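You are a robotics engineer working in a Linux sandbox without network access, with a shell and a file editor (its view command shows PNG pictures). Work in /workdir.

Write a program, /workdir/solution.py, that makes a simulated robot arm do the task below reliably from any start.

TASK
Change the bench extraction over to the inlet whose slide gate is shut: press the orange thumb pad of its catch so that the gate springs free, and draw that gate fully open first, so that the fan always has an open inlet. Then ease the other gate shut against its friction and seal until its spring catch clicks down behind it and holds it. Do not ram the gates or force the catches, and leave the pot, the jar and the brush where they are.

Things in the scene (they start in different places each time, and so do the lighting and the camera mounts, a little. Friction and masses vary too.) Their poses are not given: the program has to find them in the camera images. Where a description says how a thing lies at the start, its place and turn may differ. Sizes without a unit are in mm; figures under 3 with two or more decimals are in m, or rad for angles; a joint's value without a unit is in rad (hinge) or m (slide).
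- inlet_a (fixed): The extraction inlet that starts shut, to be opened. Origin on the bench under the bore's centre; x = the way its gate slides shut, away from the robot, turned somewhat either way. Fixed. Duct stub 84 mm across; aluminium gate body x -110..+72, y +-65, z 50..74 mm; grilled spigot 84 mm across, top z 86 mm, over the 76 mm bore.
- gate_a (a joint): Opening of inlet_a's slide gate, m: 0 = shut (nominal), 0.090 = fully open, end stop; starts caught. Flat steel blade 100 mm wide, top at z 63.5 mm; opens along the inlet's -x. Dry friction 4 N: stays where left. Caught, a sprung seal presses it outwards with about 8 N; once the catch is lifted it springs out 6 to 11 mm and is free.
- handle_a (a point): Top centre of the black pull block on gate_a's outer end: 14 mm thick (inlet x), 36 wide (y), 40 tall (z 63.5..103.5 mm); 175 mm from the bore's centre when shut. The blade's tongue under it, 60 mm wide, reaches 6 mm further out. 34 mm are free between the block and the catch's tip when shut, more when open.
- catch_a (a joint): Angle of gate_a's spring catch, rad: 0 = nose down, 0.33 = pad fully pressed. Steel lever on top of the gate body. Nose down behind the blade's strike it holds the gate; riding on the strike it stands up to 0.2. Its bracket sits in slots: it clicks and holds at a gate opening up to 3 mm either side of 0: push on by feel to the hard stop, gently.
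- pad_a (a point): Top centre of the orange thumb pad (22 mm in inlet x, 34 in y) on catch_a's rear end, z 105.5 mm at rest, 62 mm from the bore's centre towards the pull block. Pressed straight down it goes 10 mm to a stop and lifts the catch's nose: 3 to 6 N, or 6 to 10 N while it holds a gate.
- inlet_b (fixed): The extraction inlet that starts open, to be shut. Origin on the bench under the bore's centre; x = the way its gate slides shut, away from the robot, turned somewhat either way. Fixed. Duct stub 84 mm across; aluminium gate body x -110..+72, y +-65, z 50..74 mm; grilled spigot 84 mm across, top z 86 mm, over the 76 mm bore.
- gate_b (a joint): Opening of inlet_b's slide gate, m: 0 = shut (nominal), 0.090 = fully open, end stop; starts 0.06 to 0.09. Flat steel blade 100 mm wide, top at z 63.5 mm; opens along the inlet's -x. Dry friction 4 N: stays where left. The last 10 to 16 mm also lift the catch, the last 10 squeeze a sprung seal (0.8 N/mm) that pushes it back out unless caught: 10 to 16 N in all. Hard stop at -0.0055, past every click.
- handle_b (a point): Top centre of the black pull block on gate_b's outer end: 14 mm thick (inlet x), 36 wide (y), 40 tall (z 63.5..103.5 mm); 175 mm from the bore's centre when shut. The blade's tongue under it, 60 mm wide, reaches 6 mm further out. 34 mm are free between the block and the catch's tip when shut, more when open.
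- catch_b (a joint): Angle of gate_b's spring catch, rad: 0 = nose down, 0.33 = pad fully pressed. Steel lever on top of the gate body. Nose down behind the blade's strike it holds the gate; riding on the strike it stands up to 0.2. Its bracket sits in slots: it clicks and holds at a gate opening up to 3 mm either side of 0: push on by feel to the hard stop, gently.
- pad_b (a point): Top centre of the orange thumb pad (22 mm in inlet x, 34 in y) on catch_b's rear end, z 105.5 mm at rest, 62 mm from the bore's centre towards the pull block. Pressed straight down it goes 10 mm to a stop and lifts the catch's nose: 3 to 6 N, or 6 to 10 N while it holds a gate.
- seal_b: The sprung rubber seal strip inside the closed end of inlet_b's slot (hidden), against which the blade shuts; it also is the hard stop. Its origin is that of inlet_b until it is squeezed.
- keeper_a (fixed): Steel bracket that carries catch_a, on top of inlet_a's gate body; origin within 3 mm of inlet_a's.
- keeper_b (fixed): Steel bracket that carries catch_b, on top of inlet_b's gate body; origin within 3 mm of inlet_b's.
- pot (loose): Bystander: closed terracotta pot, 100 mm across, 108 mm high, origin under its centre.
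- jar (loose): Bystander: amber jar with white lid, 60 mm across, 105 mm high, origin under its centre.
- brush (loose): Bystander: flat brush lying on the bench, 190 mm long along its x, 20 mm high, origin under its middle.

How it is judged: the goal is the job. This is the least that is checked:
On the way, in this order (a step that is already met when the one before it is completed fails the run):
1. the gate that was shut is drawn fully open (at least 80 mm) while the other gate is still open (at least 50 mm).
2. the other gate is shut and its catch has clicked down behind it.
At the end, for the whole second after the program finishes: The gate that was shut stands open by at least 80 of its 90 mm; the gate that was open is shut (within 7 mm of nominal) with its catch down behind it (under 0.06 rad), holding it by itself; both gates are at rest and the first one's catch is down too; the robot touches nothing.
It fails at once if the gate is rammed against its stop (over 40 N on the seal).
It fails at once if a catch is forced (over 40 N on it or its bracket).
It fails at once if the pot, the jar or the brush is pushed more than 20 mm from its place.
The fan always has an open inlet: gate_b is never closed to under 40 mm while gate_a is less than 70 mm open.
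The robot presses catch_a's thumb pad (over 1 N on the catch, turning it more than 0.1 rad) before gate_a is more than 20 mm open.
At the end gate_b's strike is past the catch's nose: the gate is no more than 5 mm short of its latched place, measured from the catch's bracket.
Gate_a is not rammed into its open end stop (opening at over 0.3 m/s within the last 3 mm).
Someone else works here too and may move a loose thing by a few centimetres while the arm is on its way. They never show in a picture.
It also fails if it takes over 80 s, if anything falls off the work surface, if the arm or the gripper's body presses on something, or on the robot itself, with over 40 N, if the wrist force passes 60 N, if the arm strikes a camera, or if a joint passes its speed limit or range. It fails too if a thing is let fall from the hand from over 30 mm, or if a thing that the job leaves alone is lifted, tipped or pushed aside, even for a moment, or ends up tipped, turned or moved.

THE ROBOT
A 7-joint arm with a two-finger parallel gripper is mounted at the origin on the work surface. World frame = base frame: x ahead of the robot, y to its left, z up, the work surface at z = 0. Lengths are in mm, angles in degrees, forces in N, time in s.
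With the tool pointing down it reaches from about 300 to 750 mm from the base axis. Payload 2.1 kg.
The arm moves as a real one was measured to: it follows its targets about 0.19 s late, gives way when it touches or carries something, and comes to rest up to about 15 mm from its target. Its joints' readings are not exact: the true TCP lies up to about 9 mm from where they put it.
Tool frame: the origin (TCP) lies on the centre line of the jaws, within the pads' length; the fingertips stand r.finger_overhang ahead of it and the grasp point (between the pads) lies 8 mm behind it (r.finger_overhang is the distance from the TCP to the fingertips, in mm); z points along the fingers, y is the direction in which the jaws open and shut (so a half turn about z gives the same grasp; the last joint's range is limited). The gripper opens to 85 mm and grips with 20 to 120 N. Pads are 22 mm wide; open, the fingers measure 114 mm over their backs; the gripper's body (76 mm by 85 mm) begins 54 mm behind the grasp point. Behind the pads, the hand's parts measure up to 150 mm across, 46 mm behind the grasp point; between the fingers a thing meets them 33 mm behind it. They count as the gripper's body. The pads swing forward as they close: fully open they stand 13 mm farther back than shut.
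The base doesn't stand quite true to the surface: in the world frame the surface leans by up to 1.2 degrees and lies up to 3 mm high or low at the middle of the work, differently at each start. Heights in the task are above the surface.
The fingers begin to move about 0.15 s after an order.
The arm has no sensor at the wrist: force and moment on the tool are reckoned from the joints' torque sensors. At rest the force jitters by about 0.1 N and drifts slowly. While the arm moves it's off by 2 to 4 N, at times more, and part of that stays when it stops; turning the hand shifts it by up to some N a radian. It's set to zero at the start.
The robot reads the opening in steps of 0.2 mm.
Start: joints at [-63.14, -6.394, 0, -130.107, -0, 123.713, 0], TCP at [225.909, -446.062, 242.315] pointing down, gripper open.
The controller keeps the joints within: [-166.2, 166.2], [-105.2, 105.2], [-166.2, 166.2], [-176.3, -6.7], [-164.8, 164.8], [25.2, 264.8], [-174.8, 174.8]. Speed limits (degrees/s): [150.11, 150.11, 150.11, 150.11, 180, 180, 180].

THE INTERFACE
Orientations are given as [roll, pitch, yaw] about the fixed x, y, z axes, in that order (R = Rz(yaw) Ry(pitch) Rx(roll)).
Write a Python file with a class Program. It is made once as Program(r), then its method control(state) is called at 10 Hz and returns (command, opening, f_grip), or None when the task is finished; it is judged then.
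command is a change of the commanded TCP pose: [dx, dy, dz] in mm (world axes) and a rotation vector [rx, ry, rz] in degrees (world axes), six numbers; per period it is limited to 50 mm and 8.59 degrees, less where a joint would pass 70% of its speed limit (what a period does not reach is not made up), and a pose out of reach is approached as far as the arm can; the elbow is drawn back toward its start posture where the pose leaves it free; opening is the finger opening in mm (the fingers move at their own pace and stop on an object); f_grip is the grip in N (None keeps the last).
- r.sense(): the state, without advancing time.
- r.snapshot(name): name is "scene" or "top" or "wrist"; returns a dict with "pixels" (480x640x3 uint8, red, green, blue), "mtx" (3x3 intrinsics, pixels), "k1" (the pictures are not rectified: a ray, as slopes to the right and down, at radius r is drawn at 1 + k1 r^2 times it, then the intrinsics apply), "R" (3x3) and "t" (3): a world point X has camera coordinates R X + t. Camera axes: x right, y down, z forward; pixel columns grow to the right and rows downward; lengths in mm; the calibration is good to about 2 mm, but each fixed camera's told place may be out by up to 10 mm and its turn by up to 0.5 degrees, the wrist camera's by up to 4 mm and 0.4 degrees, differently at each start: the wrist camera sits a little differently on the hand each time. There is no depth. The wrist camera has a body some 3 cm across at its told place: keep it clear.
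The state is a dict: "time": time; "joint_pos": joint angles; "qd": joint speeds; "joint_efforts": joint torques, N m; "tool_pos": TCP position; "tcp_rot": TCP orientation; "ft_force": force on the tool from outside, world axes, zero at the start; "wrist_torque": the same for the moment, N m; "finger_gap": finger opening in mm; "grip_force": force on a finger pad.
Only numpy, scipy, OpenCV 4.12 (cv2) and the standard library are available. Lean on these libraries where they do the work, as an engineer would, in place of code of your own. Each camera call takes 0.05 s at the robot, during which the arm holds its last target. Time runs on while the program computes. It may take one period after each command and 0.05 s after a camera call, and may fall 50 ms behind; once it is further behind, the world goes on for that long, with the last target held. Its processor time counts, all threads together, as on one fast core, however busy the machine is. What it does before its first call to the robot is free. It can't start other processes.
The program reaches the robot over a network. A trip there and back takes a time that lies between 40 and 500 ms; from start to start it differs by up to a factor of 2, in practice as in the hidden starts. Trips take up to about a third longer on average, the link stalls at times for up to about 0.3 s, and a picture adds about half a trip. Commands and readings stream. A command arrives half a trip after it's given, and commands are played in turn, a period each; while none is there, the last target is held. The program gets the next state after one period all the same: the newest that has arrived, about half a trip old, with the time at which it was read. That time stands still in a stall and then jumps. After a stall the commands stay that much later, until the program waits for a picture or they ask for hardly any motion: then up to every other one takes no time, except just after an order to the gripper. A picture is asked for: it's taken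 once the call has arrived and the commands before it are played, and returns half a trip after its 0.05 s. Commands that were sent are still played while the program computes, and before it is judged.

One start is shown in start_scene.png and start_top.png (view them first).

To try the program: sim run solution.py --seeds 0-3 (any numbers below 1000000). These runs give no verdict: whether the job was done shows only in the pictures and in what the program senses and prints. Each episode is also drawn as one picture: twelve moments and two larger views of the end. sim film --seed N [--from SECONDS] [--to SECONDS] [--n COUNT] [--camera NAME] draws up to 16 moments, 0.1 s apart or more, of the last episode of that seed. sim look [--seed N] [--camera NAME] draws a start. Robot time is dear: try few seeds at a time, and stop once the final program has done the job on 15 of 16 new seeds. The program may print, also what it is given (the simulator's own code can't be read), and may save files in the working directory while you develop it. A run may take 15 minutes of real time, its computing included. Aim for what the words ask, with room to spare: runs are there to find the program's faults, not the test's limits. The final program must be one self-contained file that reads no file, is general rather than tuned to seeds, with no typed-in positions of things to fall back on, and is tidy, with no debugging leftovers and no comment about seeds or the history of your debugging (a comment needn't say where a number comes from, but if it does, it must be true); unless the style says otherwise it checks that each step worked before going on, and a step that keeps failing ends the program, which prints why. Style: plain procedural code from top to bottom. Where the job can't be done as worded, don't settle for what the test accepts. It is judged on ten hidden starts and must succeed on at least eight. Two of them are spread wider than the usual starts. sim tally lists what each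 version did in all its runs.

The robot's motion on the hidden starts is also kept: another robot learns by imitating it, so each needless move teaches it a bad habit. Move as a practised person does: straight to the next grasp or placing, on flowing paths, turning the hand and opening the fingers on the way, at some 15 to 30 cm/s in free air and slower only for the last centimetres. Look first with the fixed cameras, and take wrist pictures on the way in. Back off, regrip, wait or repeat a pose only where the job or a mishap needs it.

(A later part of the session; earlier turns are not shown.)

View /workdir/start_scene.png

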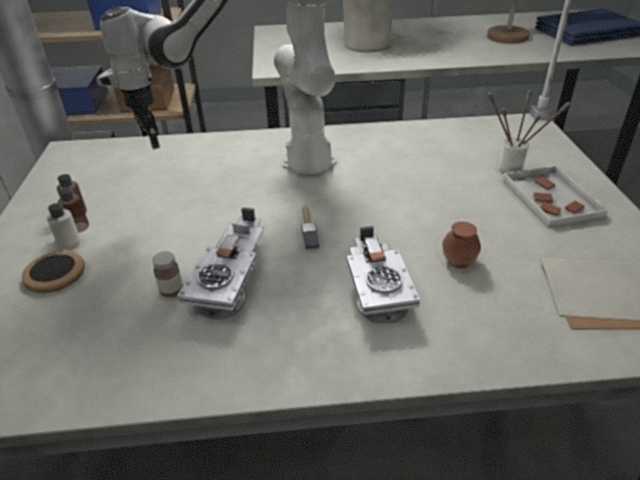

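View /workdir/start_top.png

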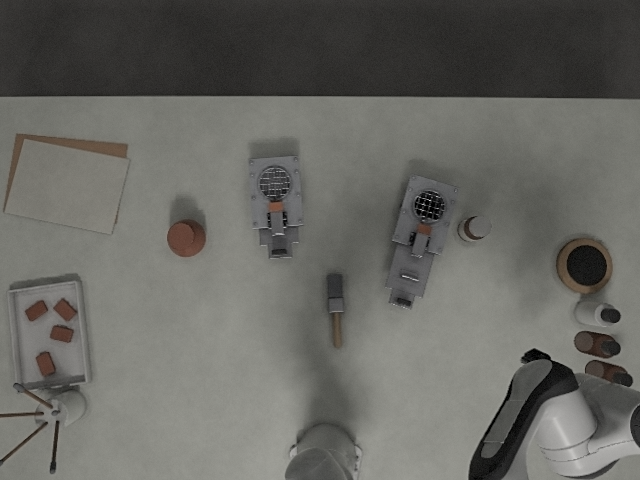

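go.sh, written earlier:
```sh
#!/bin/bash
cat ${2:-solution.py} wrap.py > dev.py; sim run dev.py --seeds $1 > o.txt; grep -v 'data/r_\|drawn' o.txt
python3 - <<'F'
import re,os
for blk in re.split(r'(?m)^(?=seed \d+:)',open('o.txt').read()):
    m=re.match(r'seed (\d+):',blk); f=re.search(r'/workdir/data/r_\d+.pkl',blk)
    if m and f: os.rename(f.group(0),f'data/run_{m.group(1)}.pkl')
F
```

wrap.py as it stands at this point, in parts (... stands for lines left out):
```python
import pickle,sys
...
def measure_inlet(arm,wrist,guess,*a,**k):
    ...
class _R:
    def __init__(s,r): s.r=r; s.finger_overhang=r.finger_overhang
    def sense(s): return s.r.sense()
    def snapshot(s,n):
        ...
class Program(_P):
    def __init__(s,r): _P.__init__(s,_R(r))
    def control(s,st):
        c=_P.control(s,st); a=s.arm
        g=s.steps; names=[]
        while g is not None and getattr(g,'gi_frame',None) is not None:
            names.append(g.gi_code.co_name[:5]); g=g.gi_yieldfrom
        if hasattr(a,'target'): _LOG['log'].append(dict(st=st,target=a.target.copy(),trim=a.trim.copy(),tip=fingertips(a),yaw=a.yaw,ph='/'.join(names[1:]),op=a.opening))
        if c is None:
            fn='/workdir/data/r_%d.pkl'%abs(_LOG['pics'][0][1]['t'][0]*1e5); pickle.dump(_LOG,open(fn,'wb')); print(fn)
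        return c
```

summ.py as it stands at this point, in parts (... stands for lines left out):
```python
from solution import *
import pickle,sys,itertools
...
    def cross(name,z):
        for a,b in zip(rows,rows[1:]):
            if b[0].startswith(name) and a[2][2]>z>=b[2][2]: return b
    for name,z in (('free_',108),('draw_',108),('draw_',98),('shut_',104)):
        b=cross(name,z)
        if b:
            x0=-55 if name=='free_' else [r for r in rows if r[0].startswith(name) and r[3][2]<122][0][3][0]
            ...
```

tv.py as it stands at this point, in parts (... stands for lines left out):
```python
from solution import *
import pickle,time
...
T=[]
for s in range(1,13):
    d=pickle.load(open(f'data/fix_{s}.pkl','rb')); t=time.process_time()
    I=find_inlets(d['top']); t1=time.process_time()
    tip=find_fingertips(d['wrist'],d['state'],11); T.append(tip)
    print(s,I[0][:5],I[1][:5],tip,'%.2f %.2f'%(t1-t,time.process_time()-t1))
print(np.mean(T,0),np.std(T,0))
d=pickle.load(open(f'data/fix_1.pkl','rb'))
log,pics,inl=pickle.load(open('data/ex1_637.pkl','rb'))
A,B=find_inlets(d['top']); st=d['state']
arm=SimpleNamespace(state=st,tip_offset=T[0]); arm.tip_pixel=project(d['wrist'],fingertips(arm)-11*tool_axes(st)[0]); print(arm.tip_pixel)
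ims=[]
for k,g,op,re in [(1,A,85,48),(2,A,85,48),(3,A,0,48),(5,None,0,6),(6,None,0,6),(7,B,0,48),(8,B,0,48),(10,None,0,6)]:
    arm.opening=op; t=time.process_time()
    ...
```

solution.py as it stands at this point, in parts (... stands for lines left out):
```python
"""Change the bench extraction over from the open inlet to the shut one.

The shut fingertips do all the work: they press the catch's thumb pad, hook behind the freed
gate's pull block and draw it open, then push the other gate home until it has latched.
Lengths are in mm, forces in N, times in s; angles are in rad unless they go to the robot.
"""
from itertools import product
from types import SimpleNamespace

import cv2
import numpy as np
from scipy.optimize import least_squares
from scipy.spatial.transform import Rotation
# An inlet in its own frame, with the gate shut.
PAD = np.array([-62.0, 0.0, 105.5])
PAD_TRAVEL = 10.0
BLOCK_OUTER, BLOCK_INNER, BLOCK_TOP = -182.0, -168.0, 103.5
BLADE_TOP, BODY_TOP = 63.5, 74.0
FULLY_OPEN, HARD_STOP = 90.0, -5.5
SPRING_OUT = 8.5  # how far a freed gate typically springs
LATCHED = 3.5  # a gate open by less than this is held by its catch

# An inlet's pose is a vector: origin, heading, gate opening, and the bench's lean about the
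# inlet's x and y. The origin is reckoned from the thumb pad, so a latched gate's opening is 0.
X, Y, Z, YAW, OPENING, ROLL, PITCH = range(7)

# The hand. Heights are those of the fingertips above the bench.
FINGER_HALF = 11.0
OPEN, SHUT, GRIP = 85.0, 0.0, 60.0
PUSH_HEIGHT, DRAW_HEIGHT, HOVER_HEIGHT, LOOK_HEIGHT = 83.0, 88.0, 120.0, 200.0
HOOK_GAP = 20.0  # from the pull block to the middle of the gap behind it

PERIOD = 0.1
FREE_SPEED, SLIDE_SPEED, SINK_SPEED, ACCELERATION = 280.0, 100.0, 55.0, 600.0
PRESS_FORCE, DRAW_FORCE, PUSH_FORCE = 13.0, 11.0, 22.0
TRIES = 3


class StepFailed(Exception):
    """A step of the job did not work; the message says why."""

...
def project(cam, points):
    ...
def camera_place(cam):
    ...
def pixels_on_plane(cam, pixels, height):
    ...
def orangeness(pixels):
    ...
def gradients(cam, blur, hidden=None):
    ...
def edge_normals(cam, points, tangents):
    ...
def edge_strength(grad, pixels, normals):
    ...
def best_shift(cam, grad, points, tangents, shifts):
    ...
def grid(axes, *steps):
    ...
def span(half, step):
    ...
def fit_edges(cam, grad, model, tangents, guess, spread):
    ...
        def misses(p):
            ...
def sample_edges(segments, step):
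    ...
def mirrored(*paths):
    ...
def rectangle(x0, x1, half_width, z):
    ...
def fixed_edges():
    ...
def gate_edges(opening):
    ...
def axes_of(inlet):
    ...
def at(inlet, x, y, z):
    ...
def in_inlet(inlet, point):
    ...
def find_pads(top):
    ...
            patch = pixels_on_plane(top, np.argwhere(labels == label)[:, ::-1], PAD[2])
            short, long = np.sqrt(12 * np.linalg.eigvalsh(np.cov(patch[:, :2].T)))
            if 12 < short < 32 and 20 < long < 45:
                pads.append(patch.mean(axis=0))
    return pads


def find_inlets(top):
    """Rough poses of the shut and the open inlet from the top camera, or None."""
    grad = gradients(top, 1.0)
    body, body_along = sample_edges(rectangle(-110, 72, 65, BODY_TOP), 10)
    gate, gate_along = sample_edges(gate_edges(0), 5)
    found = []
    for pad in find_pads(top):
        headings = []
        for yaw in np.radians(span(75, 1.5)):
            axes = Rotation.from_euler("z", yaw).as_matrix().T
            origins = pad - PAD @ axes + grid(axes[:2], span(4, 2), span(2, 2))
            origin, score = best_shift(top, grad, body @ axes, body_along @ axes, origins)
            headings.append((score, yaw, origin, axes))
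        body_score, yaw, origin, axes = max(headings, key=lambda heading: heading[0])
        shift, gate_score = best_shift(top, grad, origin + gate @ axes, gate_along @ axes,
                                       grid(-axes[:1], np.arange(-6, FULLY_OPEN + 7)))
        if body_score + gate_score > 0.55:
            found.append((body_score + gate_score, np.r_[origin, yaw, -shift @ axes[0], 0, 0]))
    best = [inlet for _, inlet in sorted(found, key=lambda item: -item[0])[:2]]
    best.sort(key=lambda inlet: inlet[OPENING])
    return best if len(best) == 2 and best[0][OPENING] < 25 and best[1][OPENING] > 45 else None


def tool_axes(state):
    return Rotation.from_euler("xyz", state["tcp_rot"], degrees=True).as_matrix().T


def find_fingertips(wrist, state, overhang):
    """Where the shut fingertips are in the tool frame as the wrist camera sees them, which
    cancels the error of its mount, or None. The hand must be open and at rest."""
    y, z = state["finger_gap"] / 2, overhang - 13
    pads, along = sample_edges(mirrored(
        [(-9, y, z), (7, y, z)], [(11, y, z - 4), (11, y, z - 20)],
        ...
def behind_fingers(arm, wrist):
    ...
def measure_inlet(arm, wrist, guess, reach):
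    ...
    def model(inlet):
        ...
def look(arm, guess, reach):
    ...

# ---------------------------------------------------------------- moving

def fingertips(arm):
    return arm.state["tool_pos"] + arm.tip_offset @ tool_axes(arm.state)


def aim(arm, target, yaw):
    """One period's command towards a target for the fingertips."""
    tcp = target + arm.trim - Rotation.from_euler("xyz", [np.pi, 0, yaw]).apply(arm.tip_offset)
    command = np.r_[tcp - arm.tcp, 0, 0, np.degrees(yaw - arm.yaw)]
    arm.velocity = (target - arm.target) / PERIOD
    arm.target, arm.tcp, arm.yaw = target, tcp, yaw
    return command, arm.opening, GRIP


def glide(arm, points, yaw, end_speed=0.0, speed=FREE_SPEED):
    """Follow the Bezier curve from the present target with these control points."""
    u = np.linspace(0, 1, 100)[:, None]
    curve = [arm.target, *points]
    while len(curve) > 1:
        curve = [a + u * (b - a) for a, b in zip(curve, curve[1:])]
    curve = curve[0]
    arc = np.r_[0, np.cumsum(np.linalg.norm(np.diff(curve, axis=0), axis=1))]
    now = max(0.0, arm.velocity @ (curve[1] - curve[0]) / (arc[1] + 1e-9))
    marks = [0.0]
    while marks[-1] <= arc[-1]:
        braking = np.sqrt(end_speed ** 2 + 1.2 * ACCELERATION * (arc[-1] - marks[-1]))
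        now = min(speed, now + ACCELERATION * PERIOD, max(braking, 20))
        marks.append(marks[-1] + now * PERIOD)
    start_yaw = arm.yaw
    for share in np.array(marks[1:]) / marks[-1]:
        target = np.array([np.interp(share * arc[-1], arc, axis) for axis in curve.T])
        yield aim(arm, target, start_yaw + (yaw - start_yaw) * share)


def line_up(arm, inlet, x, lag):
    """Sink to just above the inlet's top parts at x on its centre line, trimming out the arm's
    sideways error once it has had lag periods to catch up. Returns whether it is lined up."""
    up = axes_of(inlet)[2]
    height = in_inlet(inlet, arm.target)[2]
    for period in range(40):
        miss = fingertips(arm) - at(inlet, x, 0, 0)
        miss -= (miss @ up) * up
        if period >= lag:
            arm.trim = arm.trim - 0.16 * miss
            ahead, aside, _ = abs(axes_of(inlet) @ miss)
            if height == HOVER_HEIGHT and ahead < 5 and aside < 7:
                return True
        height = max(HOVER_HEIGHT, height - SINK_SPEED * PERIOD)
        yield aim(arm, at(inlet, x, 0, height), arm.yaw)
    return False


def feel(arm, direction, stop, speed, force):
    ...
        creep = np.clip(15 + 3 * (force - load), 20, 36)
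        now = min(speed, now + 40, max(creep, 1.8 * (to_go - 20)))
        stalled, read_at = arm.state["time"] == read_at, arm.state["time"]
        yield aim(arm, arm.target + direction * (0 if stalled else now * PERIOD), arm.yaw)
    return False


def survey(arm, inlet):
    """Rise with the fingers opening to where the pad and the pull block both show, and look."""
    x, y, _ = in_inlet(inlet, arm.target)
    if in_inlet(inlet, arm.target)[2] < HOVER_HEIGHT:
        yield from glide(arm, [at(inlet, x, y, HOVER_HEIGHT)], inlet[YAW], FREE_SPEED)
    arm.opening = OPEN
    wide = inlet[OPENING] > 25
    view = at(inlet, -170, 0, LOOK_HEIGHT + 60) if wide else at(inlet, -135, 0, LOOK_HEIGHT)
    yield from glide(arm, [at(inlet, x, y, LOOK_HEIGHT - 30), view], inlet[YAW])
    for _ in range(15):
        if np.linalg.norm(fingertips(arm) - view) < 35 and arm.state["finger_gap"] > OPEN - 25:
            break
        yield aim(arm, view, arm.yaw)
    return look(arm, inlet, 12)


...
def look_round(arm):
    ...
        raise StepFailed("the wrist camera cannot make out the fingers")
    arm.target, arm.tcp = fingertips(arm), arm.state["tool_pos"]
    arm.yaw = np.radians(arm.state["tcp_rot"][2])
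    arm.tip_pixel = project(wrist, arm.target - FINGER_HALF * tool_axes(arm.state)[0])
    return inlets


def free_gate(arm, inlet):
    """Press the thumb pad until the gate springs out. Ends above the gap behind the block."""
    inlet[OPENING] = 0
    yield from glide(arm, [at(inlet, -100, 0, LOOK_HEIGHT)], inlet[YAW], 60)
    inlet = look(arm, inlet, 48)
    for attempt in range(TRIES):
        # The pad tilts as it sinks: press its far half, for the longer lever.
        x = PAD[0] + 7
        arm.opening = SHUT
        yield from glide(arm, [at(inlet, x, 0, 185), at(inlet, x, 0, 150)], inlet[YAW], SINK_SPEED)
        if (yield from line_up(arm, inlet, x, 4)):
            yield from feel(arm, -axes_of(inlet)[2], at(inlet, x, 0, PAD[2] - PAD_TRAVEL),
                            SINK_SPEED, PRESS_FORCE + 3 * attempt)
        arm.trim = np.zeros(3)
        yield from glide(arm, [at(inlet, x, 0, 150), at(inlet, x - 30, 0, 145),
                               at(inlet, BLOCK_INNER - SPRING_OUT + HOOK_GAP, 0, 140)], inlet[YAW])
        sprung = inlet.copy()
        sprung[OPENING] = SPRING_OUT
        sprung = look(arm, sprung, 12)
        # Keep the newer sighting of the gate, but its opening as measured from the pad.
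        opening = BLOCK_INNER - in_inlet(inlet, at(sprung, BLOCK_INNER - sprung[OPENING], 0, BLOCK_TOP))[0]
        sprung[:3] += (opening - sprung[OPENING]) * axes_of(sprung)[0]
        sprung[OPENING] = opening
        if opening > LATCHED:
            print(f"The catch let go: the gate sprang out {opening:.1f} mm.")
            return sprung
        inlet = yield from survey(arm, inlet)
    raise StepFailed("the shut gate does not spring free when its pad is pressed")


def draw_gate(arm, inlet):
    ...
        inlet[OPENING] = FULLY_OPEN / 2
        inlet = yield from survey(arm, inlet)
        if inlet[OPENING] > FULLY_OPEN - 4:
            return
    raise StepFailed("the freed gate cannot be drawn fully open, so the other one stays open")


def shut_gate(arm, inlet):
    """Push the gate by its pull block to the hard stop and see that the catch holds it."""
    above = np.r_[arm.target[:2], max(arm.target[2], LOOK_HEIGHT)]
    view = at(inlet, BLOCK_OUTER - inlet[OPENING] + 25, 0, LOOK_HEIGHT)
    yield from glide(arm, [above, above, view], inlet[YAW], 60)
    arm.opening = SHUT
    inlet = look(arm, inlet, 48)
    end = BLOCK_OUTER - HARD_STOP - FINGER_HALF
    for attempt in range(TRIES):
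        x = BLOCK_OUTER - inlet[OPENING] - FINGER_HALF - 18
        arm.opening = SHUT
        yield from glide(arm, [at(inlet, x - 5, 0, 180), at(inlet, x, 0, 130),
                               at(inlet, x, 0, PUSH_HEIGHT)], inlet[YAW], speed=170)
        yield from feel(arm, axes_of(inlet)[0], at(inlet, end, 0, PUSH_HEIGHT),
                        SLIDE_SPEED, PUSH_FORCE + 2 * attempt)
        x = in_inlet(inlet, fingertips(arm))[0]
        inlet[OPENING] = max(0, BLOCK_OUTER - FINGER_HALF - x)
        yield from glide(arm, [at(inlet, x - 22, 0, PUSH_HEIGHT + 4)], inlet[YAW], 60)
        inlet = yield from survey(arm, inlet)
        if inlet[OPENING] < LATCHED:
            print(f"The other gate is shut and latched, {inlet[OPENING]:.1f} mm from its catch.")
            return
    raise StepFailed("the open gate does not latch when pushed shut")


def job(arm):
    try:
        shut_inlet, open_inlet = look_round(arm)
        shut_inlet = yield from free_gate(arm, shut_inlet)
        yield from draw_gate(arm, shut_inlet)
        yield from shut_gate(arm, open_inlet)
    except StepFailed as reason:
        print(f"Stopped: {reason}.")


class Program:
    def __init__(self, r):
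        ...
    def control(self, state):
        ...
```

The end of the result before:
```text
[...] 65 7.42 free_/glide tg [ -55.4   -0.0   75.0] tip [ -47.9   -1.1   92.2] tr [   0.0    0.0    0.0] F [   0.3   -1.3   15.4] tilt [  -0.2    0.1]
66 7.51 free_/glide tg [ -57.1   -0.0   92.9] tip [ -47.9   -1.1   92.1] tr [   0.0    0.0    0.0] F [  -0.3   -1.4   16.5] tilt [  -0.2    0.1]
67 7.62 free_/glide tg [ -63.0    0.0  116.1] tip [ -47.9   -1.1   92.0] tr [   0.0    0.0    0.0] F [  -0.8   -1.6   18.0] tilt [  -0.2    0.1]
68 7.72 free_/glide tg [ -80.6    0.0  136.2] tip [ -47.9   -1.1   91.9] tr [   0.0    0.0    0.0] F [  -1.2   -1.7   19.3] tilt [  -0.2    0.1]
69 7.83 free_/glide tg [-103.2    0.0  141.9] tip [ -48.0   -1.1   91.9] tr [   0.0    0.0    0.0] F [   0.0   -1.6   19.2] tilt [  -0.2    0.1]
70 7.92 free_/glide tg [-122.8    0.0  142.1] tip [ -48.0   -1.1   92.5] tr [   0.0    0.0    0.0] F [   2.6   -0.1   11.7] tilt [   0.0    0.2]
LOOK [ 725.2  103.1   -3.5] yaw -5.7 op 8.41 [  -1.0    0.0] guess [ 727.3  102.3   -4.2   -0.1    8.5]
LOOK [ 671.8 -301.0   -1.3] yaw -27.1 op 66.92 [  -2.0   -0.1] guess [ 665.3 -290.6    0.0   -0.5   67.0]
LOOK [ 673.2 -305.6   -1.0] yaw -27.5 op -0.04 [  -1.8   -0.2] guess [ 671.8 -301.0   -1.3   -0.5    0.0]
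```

```bash
cd /workdir; python3 - <<'E'
s=open('solution.py').read()
def rep(a,b):
    global s
    assert s.count(a)>=1,a
    s=s.replace(a,b)
def between(a,b,new):
    global s
    i=s.index(a); j=s.index(b,i); s=s[:i]+new+s[j:]
between("def aim(","def glide(",'''def aim(arm, target, yaw):
    """One period's command towards a target for the fingertips."""
    outward = np.r_[target[:2], 0] / np.linalg.norm(target[:2])
    tips = Rotation.from_euler("xyz", [np.pi, 0, yaw]).apply(arm.tip_offset)
    tcp = target + SHORTFALL * outward + arm.trim - tips
    command = np.r_[tcp - arm.tcp, 0, 0, np.degrees(yaw - arm.yaw)]
    arm.velocity = (target - arm.target) / PERIOD
    arm.target, arm.tcp, arm.yaw = target, tcp, yaw
    return command, arm.opening, GRIP


''')
between("def line_up(","def survey(",'''def line_up(arm, inlet, x):
    """Sink to just above the inlet's top parts, at x on its centre line, and trim out any
    sideways error. Returns whether the fingertips are lined up to go further down."""
    start = height = in_inlet(inlet, arm.target)[2]
    for _ in range(35):
        tips = in_inlet(inlet, fingertips(arm))
        miss = tips[:2] - [x, 0]
        if tips[2] < start - 5:  # only now has the lagging arm reached the upright stretch
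            if height == HOVER_HEIGHT and all(abs(miss) < [5.5, 8]):
                return True
            arm.trim = arm.trim - 0.15 * np.where(abs(miss) > 3, miss, 0) @ axes_of(inlet)[:2]
        height = max(HOVER_HEIGHT, height - SINK_SPEED * PERIOD)
        yield aim(arm, at(inlet, x, 0, height), arm.yaw)
    return False


def feel(arm, direction, stop, speed, force):
    """Move on in a straight line, slowing down for a stop expected at that point, until it
    resists with the force. Returns whether that happened there. The arm is soft: under load its
    target runs some 2 mm per newton ahead of the fingertips."""
    unloaded, now = arm.state["ft_force"], max(0.0, arm.velocity @ direction)
    read_at = None
    for _ in range(100):
        load = (unloaded - arm.state["ft_force"]) @ direction
        to_go = (stop - fingertips(arm)) @ direction
        target_to_go = (stop - arm.target) @ direction
        if load > force and abs(to_go) < 12:
            return True
        if load > force + 5 or to_go < -15 or to_go - target_to_go > 2.5 * force + 0.5 * now + 15:
            return False
        creep = np.clip(12 + 3 * (force - load), 20, 36)
        now = min(speed, now + 40, max(creep, np.sqrt(300 * max(0, target_to_go - 8))))
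        link_stalled, read_at = arm.state["time"] == read_at, arm.state["time"]
        yield aim(arm, arm.target + direction * (0 if link_stalled else now * PERIOD), arm.yaw)
    return False


''')
between("def free_gate(","def shut_gate(",'''def press_pad(arm, inlet, force):
    """Press the thumb pad, move over the gap behind the pull block and see where the gate is."""
    x = PAD[0] + 6  # the pad tilts as it sinks: its far half gives the longer lever
    yield from glide(arm, [at(inlet, x, 0, 185), at(inlet, x, 0, SINK_HEIGHT)], inlet[YAW], SINK_SPEED)
    if (yield from line_up(arm, inlet, x)):
        yield from feel(arm, -axes_of(inlet)[2], at(inlet, x, 0, PAD[2] - PAD_TRAVEL), SINK_SPEED, force)
    arm.trim = np.zeros(3)
    gap = at(inlet, BLOCK_INNER - SPRING_OUT + HOOK_GAP, 0, SINK_HEIGHT)
    yield from glide(arm, [at(inlet, x, 0, SINK_HEIGHT), at(inlet, x - 30, 0, SINK_HEIGHT), gap], inlet[YAW])
    seen = inlet.copy()
    seen[OPENING] = SPRING_OUT
    seen = look(arm, seen, 12)
    # The block is where it has just been seen; its opening is reckoned from the pad seen before.
    block = at(seen, BLOCK_INNER - seen[OPENING], 0, BLOCK_TOP)
    opening = BLOCK_INNER - in_inlet(inlet, block)[0]
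    seen[:3] += (opening - seen[OPENING]) * axes_of(seen)[0]
    seen[OPENING] = opening
    return seen


def draw_gate(arm, inlet, force):
    """From above the gap, hook the fingertips behind the pull block and draw the gate out.
    Returns whether it was felt to reach its end stop."""
    x = BLOCK_INNER - inlet[OPENING] + HOOK_GAP
    if not (yield from line_up(arm, inlet, x)):
        return False
    yield from glide(arm, [at(inlet, x, 0, SLIDE_HEIGHT)], inlet[YAW], speed=80)
    stop = at(inlet, BLOCK_INNER - FULLY_OPEN + FINGER_HALF, 0, SLIDE_HEIGHT)
    stopped = yield from feel(arm, -axes_of(inlet)[0], stop, SLIDE_SPEED, force)
    x = in_inlet(inlet, fingertips(arm))[0]
    inlet[OPENING] = BLOCK_INNER + FINGER_HALF - x
    arm.trim = np.zeros(3)
    yield from glide(arm, [at(inlet, x + 8, 0, SLIDE_HEIGHT)], inlet[YAW], 60)
    return stopped and inlet[OPENING] > WIDE_OPEN


def open_gate(arm, inlet):
    """Free the shut gate from its catch and draw it fully open."""
    inlet[OPENING] = 0
    yield from glide(arm, [at(inlet, -100, 0, LOOK_HEIGHT)], inlet[YAW], 60)
    inlet = look(arm, inlet, 48)
    for attempt in range(TRIES):
        arm.opening = SHUT
        if attempt == 0 or inlet[OPENING] < LATCHED:
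            inlet = yield from press_pad(arm, inlet, PRESS_FORCE + 3 * attempt)
            print(f"Pad pressed: the gate stands {inlet[OPENING]:.1f} mm out of its catch.")
        else:
            x = BLOCK_INNER - inlet[OPENING] + HOOK_GAP
            yield from glide(arm, [at(inlet, x, 0, 185), at(inlet, x, 0, SINK_HEIGHT)], inlet[YAW], SINK_SPEED)
        if inlet[OPENING] > LATCHED and (yield from draw_gate(arm, inlet, DRAW_FORCE + 2 * attempt)):
            break
        inlet = yield from survey(arm, inlet)
        if inlet[OPENING] > WIDE_OPEN:
            break
    else:
        trouble = "does not spring free" if inlet[OPENING] < LATCHED else "cannot be drawn fully open"
        raise StepFailed(f"the shut gate {trouble}, so the other one stays open")
    print(f"The gate is open by {inlet[OPENING]:.0f} mm.")


''')
rep("[above, above, view]","[above, view]")
rep("PUSH_HEIGHT + 4","SLIDE_HEIGHT + 4"); rep("PUSH_HEIGHT, DRAW_HEIGHT, HOVER_HEIGHT, LOOK_HEIGHT = 83.0, 88.0, 120.0, 200.0","SLIDE_HEIGHT, HOVER_HEIGHT, SINK_HEIGHT, LOOK_HEIGHT = 84.0, 118.0, 155.0, 200.0")
rep("PUSH_HEIGHT","SLIDE_HEIGHT")
rep("FINGER_HALF - 18","FINGER_HALF - 16"); rep("x - 22, 0","x - 24, 0")
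rep('''        shut_inlet = yield from free_gate(arm, shut_inlet)
        yield from draw_gate(arm, shut_inlet)
''','''        yield from open_gate(arm, shut_inlet)
''')
rep("13.0, 11.0, 22.0","13.0, 10.0, 20.0")
rep("100.0, 55.0, 600.0","110.0, 60.0, 600.0")
rep("PERIOD = 0.1\n","SHORTFALL = 4.5  # how far the sinking arm stays inside its target, towards its base\nPERIOD = 0.1\n")
rep("LATCHED = 3.5","WIDE_OPEN = 84.0  # a gate open by more than this counts as fully open\nLATCHED = 3.5")
open('solution.py','w').write(s)
w=open('wrap.py').read().replace("        if c is None:\n","        if c is None:\n            _LOG['end']=s.arm.robot.r.snapshot('top')\n")
open('wrap.py','w').write(w)
t=open('summ.py').read().replace("'free_'","'open_/press'").replace("'draw_'","'open_/draw_'").replace("x0=-55","x0=-56").replace("r[3][2]<122","r[3][2]<100")
open('summ.py','w').write(t)
E
mkdir -p looks; time (for s in $(seq 100 259); do f=$(sim look --seed $s --camera top | awk '{print $2}'); mv $f looks/top_$s.png; done)
cat > tt.py <<'E'
from solution import *
import solution as S, pickle,glob
cam=pickle.load(open('data/fix_1.pkl','rb'))['top']; out=[];bad=[]
for f in sorted(glob.glob('looks/top_*.png')):
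    c=dict(cam,pixels=cv2.imread(f)[...,::-1].copy()); I=find_inlets(c); o=cv2.GaussianBlur(orangeness(c['pixels']),(0,0),.7)
    if I is None: print(f,'FAIL',len(find_pads(c))); continue
    pk=[o[tuple(project(c,at(i,*PAD)).round().astype(int)[::-1])] for i in I]
    out.append(np.r_[I[0][:5],I[1][:5],pk,np.median(o),int(f[-7:-4])])
out=np.array(out); np.set_printoptions(precision=2,suppress=True,linewidth=200); print(len(out)); print(out.min(0)); print(out.max(0)); np.save('tt.npy',out)
E
python3 tt.py
```

```text
looks/top_101.png FAIL 2
looks/top_166.png FAIL 2
looks/top_221.png FAIL 6
157
[ 571.08 -333.45   -0.     -0.6    -5.    560.58 -333.34   -0.     -0.65   58.      0.27    0.26   -0.    100.  ]
[740.58 348.76   0.     0.55  10.   759.56 355.42   0.     0.63  96.     0.39   0.39   0.05 259.  ]

real	5m4.862s
user	0m4.548s
sys	0m1.262s
```

```bash
cd /workdir; cat > tt2.py <<'E'
from solution import *
import solution as S, pickle,inspect
src=inspect.getsource(find_inlets).replace("        if body_score +","        print('  ',pad.round(),round(np.degrees(yaw)),-shift@axes[0],body_score,gate_score)\n        if body_score +"); exec(src)
cam=pickle.load(open('data/fix_1.pkl','rb'))['top']; ims=[]
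for s in (101,166,221):
    im=cv2.imread(f'looks/top_{s}.png'); print(s); find_inlets(dict(cam,pixels=im[...,::-1].copy())); ims.append(cv2.resize(im[80:360,150:520],None,fx=2.5,fy=2.5,interpolation=cv2.INTER_CUBIC))
ims.append(ims[0]*0)
cv2.imwrite('m.png',np.vstack([np.hstack(ims[:2]),np.hstack(ims[2:])]))
E
python3 tt2.py
```

View /workdir/m.png

```text
101
   [684. 178. 106.] 16 12.0 0.61183065 0.4846277
   [ 556. -157.  106.] -15 6.999999999999999 0.6771538 0.77302504
166
   [610. 116. 106.] 2 15.999999999999998 0.8216361 0.62854594
   [ 603. -225.  106.] -4 2.0 0.7550458 0.75591135
221
   [588. 116. 106.] 10 4.0 0.66872656 0.58061105
   [ 530. -235.  106.] -34 5.0 0.604241 0.5498038
   [375. 668. 106.] 75 79.0 0.21874636 0.071924545
   [ 250. -636.  106.] 10 -4.0 0.30993798 0.34051883
   [252. 718. 106.] 9 14.0 0.40132353 0.35264957
   [ 180. -663.  106.] 6 80.99999999999999 0.28828248 0.38085607
```

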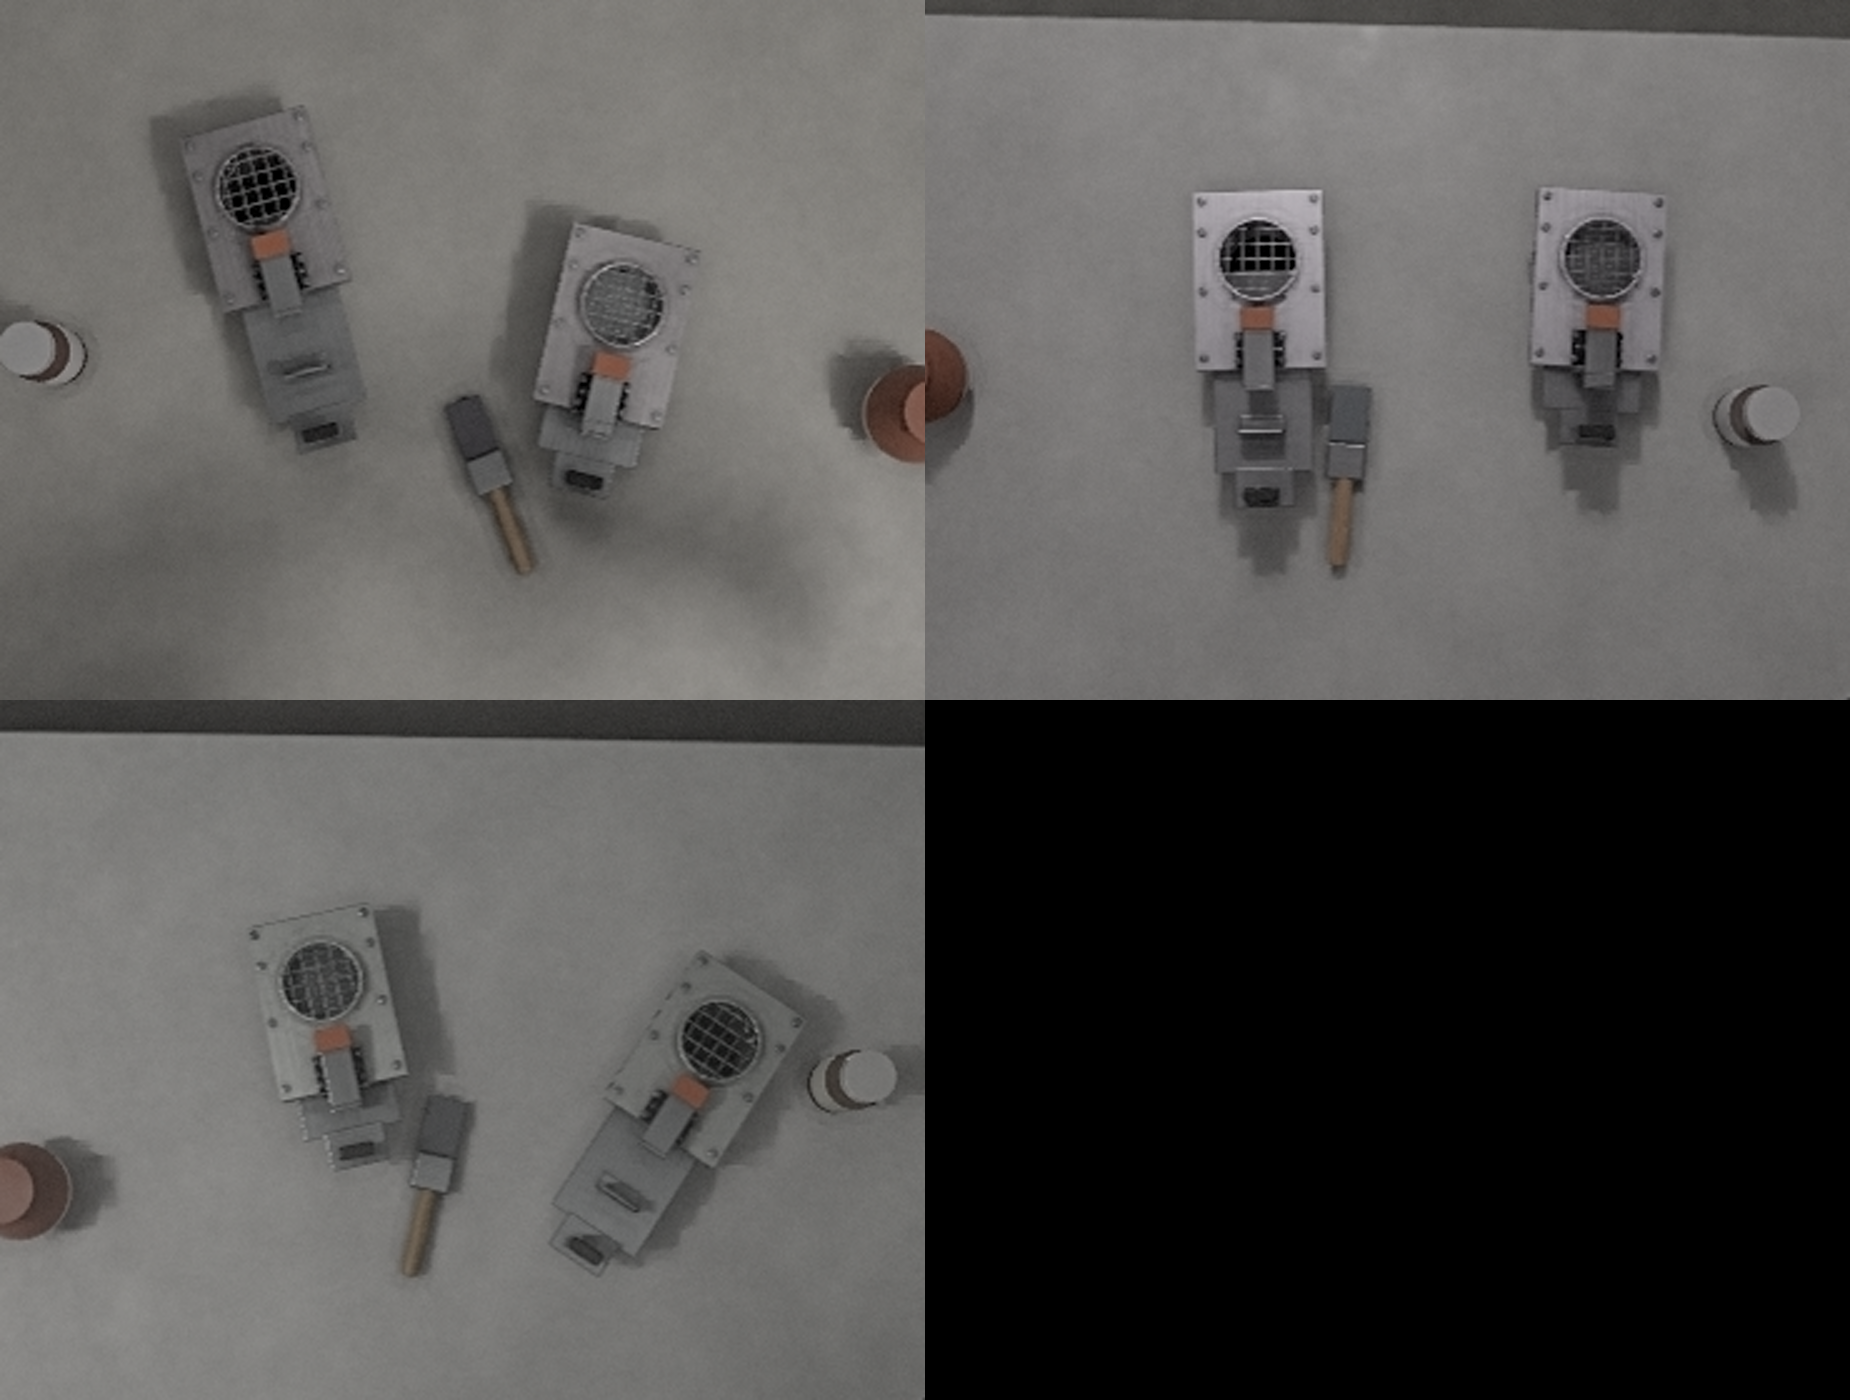

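```bash
cd /workdir; python3 - <<'E'
s=open('solution.py').read()
def between(a,b,new):
    global s
    i=s.index(a); j=s.index(b,i); s=s[:i]+new+s[j:]
between("def find_inlets(","def tool_axes(",'''def find_inlets(top):
    """Rough poses of the shut and the open inlet from the top camera, or None."""
    grad = gradients(top, 1.0)
    body, body_along = sample_edges(rectangle(-110, 72, 65, BODY_TOP), 10)
    gate, gate_along = sample_edges(gate_edges(0), 5)
    found = []
    for pad in find_pads(top):
        headings = []
        for yaw in np.radians(span(75, 1.5)):
            axes = Rotation.from_euler("z", yaw).as_matrix().T
            origins = pad - PAD @ axes + grid(axes[:2], span(4, 2), span(2, 2))
            origin, score = best_shift(top, grad, body @ axes, body_along @ axes, origins)
            headings.append((score, yaw, origin, axes))
        body_score, yaw, origin, axes = max(headings, key=lambda heading: heading[0])
        (_, shut_score), (shift, open_score) = [
            best_shift(top, grad, origin + gate @ axes, gate_along @ axes, grid(-axes[:1], openings))
            for openings in (np.arange(-6, 10), np.arange(54, FULLY_OPEN + 8))]
        pose = np.r_[origin, yaw, -shift @ axes[0], 0, 0]
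        found.append(SimpleNamespace(pose=pose, shut=body_score + shut_score, open=body_score + open_score))
    # An open gate's strike can pass for a shut gate's pull block, so judge the two as a pair.
    pair = max(permutations(found, 2), key=lambda p: p[0].shut + p[1].open, default=None)
    if pair is None or min(pair[0].shut, pair[1].open) < 0.6:
        return None
    pair[0].pose[OPENING] = 0
    return pair[0].pose, pair[1].pose


''')
s=s.replace("import product","import permutations, product").replace("    inlet[OPENING] = 0\n    yield from glide(arm, [at(inlet, -100","    yield from glide(arm, [at(inlet, -100")
open('solution.py','w').write(s)
E
cat > tt2.py <<'E'
from solution import *
import solution as S, pickle,inspect,glob
M=[]
src=inspect.getsource(find_inlets).replace("    if pair is None","    v=sorted([p[0].shut+p[1].open for p in permutations(found,2)]);M.append((v[-1]-v[-2],pair[0].shut,pair[1].open,len(found),pair[1].pose[4]))\n    if pair is None"); exec(src)
cam=pickle.load(open('data/fix_1.pkl','rb'))['top']; ims=[]
fs=sorted(glob.glob('looks/top_*.png'))
for f in fs:
    im=cv2.imread(f); I=find_inlets(dict(cam,pixels=im[...,::-1].copy()))
    im=cv2.resize(im,None,fx=2,fy=2)
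    for i in I:
        for P in (at(i,-175-i[4],0,103.5),at(i,0,0,86)): cv2.circle(im,tuple((project(cam,P)*2).round().astype(int).tolist()),4,(0,255,0) if i[4] else (255,255,0),-1)
    ims.append(im[180:700,320:1000])
M=np.array(M); np.set_printoptions(precision=2,suppress=True); print(np.sort(M,0)[:6],M.max(0))
idx=list(dict.fromkeys(list(np.argsort(M[:,0])[:4])+list(np.argsort(M[:,2])[:5])+list(np.argsort(M[:,1])[:3])+list(np.argsort(-M[:,4])[:5])))[:12]
print([fs[i] for i in idx])
cv2.imwrite('m.png',np.vstack([np.hstack([ims[i] for i in idx[k:k+3]]) for k in (0,3,6,9)]))
E
python3 tt2.py; ./go.sh 6-9; python3 summ.py 6 7 8 9
```

View /workdir/m.png

```text
[[ 0.2   1.05  0.97  2.   58.  ]
 [ 0.23  1.11  1.    2.   59.  ]
 [ 0.31  1.17  1.02  2.   60.  ]
 [ 0.34  1.17  1.02  2.   60.  ]
 [ 0.36  1.19  1.14  2.   60.  ]
 [ 0.36  1.19  1.17  2.   61.  ]] [ 1.25  1.73  1.81  6.   97.  ]
['looks/top_121.png', 'looks/top_133.png', 'looks/top_113.png', 'looks/top_248.png', 'looks/top_101.png', 'looks/top_221.png', 'looks/top_253.png', 'looks/top_161.png', 'looks/top_114.png', 'looks/top_143.png', 'looks/top_213.png', 'looks/top_181.png']
seed 6: ran (21.8 s, 0.18 s of it while the program computed)
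  peaks (forces smoothed over 0.04 s; joint_speed as a share of its limit): {'wrist_N': 25.94, 'joint_speed': 0.26}
  printed:
    Pad pressed: the gate stands 5.4 mm out of its catch.
    The gate is open by 91 mm.
    The other gate is shut and latched, -0.3 mm from its catch.
seed 7: ran (19.47 s, 0.11 s of it while the program computed)
  peaks (forces smoothed over 0.04 s; joint_speed as a share of its limit): {'wrist_N': 21.69, 'joint_speed': 0.25}
  printed:
    Pad pressed: the gate stands 11.1 mm out of its catch.
    The gate is open by 93 mm.
    The other gate is shut and latched, 1.1 mm from its catch.
seed 8: ran (21.67 s, 0.12 s of it while the program computed)
  peaks (forces smoothed over 0.04 s; joint_speed as a share of its limit): {'wrist_N': 24.79, 'joint_speed': 0.25}
  printed:
    Pad pressed: the gate stands 11.6 mm out of its catch.
    The gate is open by 93 mm.
    The other gate is shut and latched, 2.1 mm from its catch.
seed 9: ran (19.49 s, 0.12 s of it while the program computed)
  peaks (forces smoothed over 0.04 s; joint_speed as a share of its limit): {'wrist_N': 24.22, 'joint_speed': 0.23}
  printed:
    Pad pressed: the gate stands 11.1 mm out of its catch.
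    The gate is open by 90 mm.
    The other gate is shut and latched, 0.4 mm from its catch.
4 run
seed 6 T 19.8 snap 0.24 [ 11.4  -2.5   3.9] y2 op-0.2 | [  3.1   0.2   0.5] y2 op8.4 | [  4.1  -4.7   4.1] y-4 op79.9 | [ -0.1  -2.6  -1.4] y-4 op-0.3
    open_/press 108 miss [  2.8  -2.4] trim [  0.5  -0.0];    open_/draw_ 108 miss [  1.3  -2.0] trim [ -1.6  -0.0];    open_/draw_ 98 miss [  0.9  -2.0] trim [ -1.6  -0.0];    shut_ 104 miss [-46.0  -1.9] trim [  0.0   0.0];
      open_/press/line_ 7 end [-58.2  -1.0 135.1] F [ -3.9  -0.5   0.7] zmin 135
      open_/press/feel 12 end [-50.2  -2.5  95.6] F [ -2.8   0.0   5.6] zmin 96
      open_/draw_/line_ 7 end [-153.3  -2.8 138.2] F [ -3.2  -0.8   1.0] zmin 138
      open_/draw_/feel 26 end [-251.0   2.6  78.7] F [  5.4   0.4  -3.8] zmin 77
      shut_/feel 32 end [-184.6  -2.8  84.6] F [-23.7  -1.4   6.9] zmin 84
seed 7 T 17.8 snap 0.22 [ -1.3  -8.7  -4.1] y-33 op1.2 | [ -2.0   3.4   0.5] y-33 op7.4 | [ 11.5  -4.8   4.6] y-10 op77.8 | [ -1.0  -1.5   1.5] y-10 op1.1
    open_/press 108 miss [  2.3   1.0] trim [  1.0   0.0];    open_/draw_ 108 miss [  0.6  -1.2] trim [ -2.1  -0.0];    open_/draw_ 98 miss [  0.3  -1.0] trim [ -2.1  -0.0];    shut_ 104 miss [-48.6  -0.4] trim [  0.0   0.0];
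      open_/press/line_ 7 end [-58.2   1.3 135.4] F [ -0.6  -0.6  -0.4] zmin 135
      open_/press/feel 13 end [-50.3   1.2  95.0] F [ -4.1  -1.6  10.7] zmin 95
      open_/draw_/line_ 7 end [-152.2  -1.9 137.2] F [ -0.6  -0.9   1.3] zmin 137
      open_/draw_/feel 24 end [-246.2   2.7  78.5] F [  8.8   0.6  -5.0] zmin 78
      shut_/feel 27 end [-190.8  -4.2  83.3] F [-20.6  -2.1   6.6] zmin 81
seed 8 T 20.0 snap 0.23 [  5.6  -4.4  -3.8] y-8 op1.0 | [ -2.7  -0.3  -0.4] y-8 op9.1 | [ -1.8  -6.7  -1.6] y8 op68.9 | [  3.9   1.9  -3.3] y8 op2.1
    open_/press 108 miss [  3.3  -2.3] trim [  1.0  -0.0];    open_/draw_ 108 miss [ -0.6  -1.9] trim [ -3.6  -0.0];    open_/draw_ 98 miss [ -0.8  -1.9] trim [ -3.6  -0.0];    shut_ 104 miss [-38.2   0.0] trim [  0.0   0.0];
      open_/press/line_ 7 end [-58.3  -1.0 135.0] F [  3.5   0.8   0.9] zmin 135
      open_/press/feel 14 end [-49.4  -2.2  93.8] F [  1.5  -0.8  13.7] zmin 94
      open_/draw_/line_ 7 end [-153.4  -2.0 136.4] F [  3.8   1.4   0.4] zmin 136
      open_/draw_/feel 26 end [-247.3   2.9  78.7] F [ 14.4   2.4  -5.2] zmin 78
      shut_/feel 29 end [-183.2   1.0  83.9] F [-15.9   1.6   7.5] zmin 82
seed 9 T 17.7 snap 0.24 [-11.2 -14.5  -4.4] y27 op0.8 | [ -3.2   0.1  -0.8] y27 op8.4 | [ -8.5  -7.8  -7.1] y26 op83.0 | [ -1.6  -4.2   1.6] y26 op0.4
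    open_/press 108 miss [  2.7  -0.5] trim [  0.0  -0.5];    open_/draw_ 108 miss [  0.5  -0.9] trim [ -1.3   0.6];    open_/draw_ 98 miss [  0.4  -0.7] trim [ -1.3   0.6];    shut_ 104 miss [-55.6   0.5] trim [  0.0   0.0];
      open_/press/line_ 7 end [-56.2   1.7 135.3] F [ -0.6   1.8  -0.6] zmin 135
      open_/press/feel 12 end [-50.1  -0.2  97.3] F [  0.3   3.7   4.5] zmin 97
      open_/draw_/line_ 7 end [-153.9  -1.7 139.2] F [ -1.6   2.4  -0.8] zmin 139
      open_/draw_/feel 23 end [-243.9  -1.9  79.3] F [  8.4   4.0  -3.7] zmin 79
      shut_/feel 29 end [-186.8  -1.1  85.0] F [-20.0   2.5   6.4] zmin 82
```

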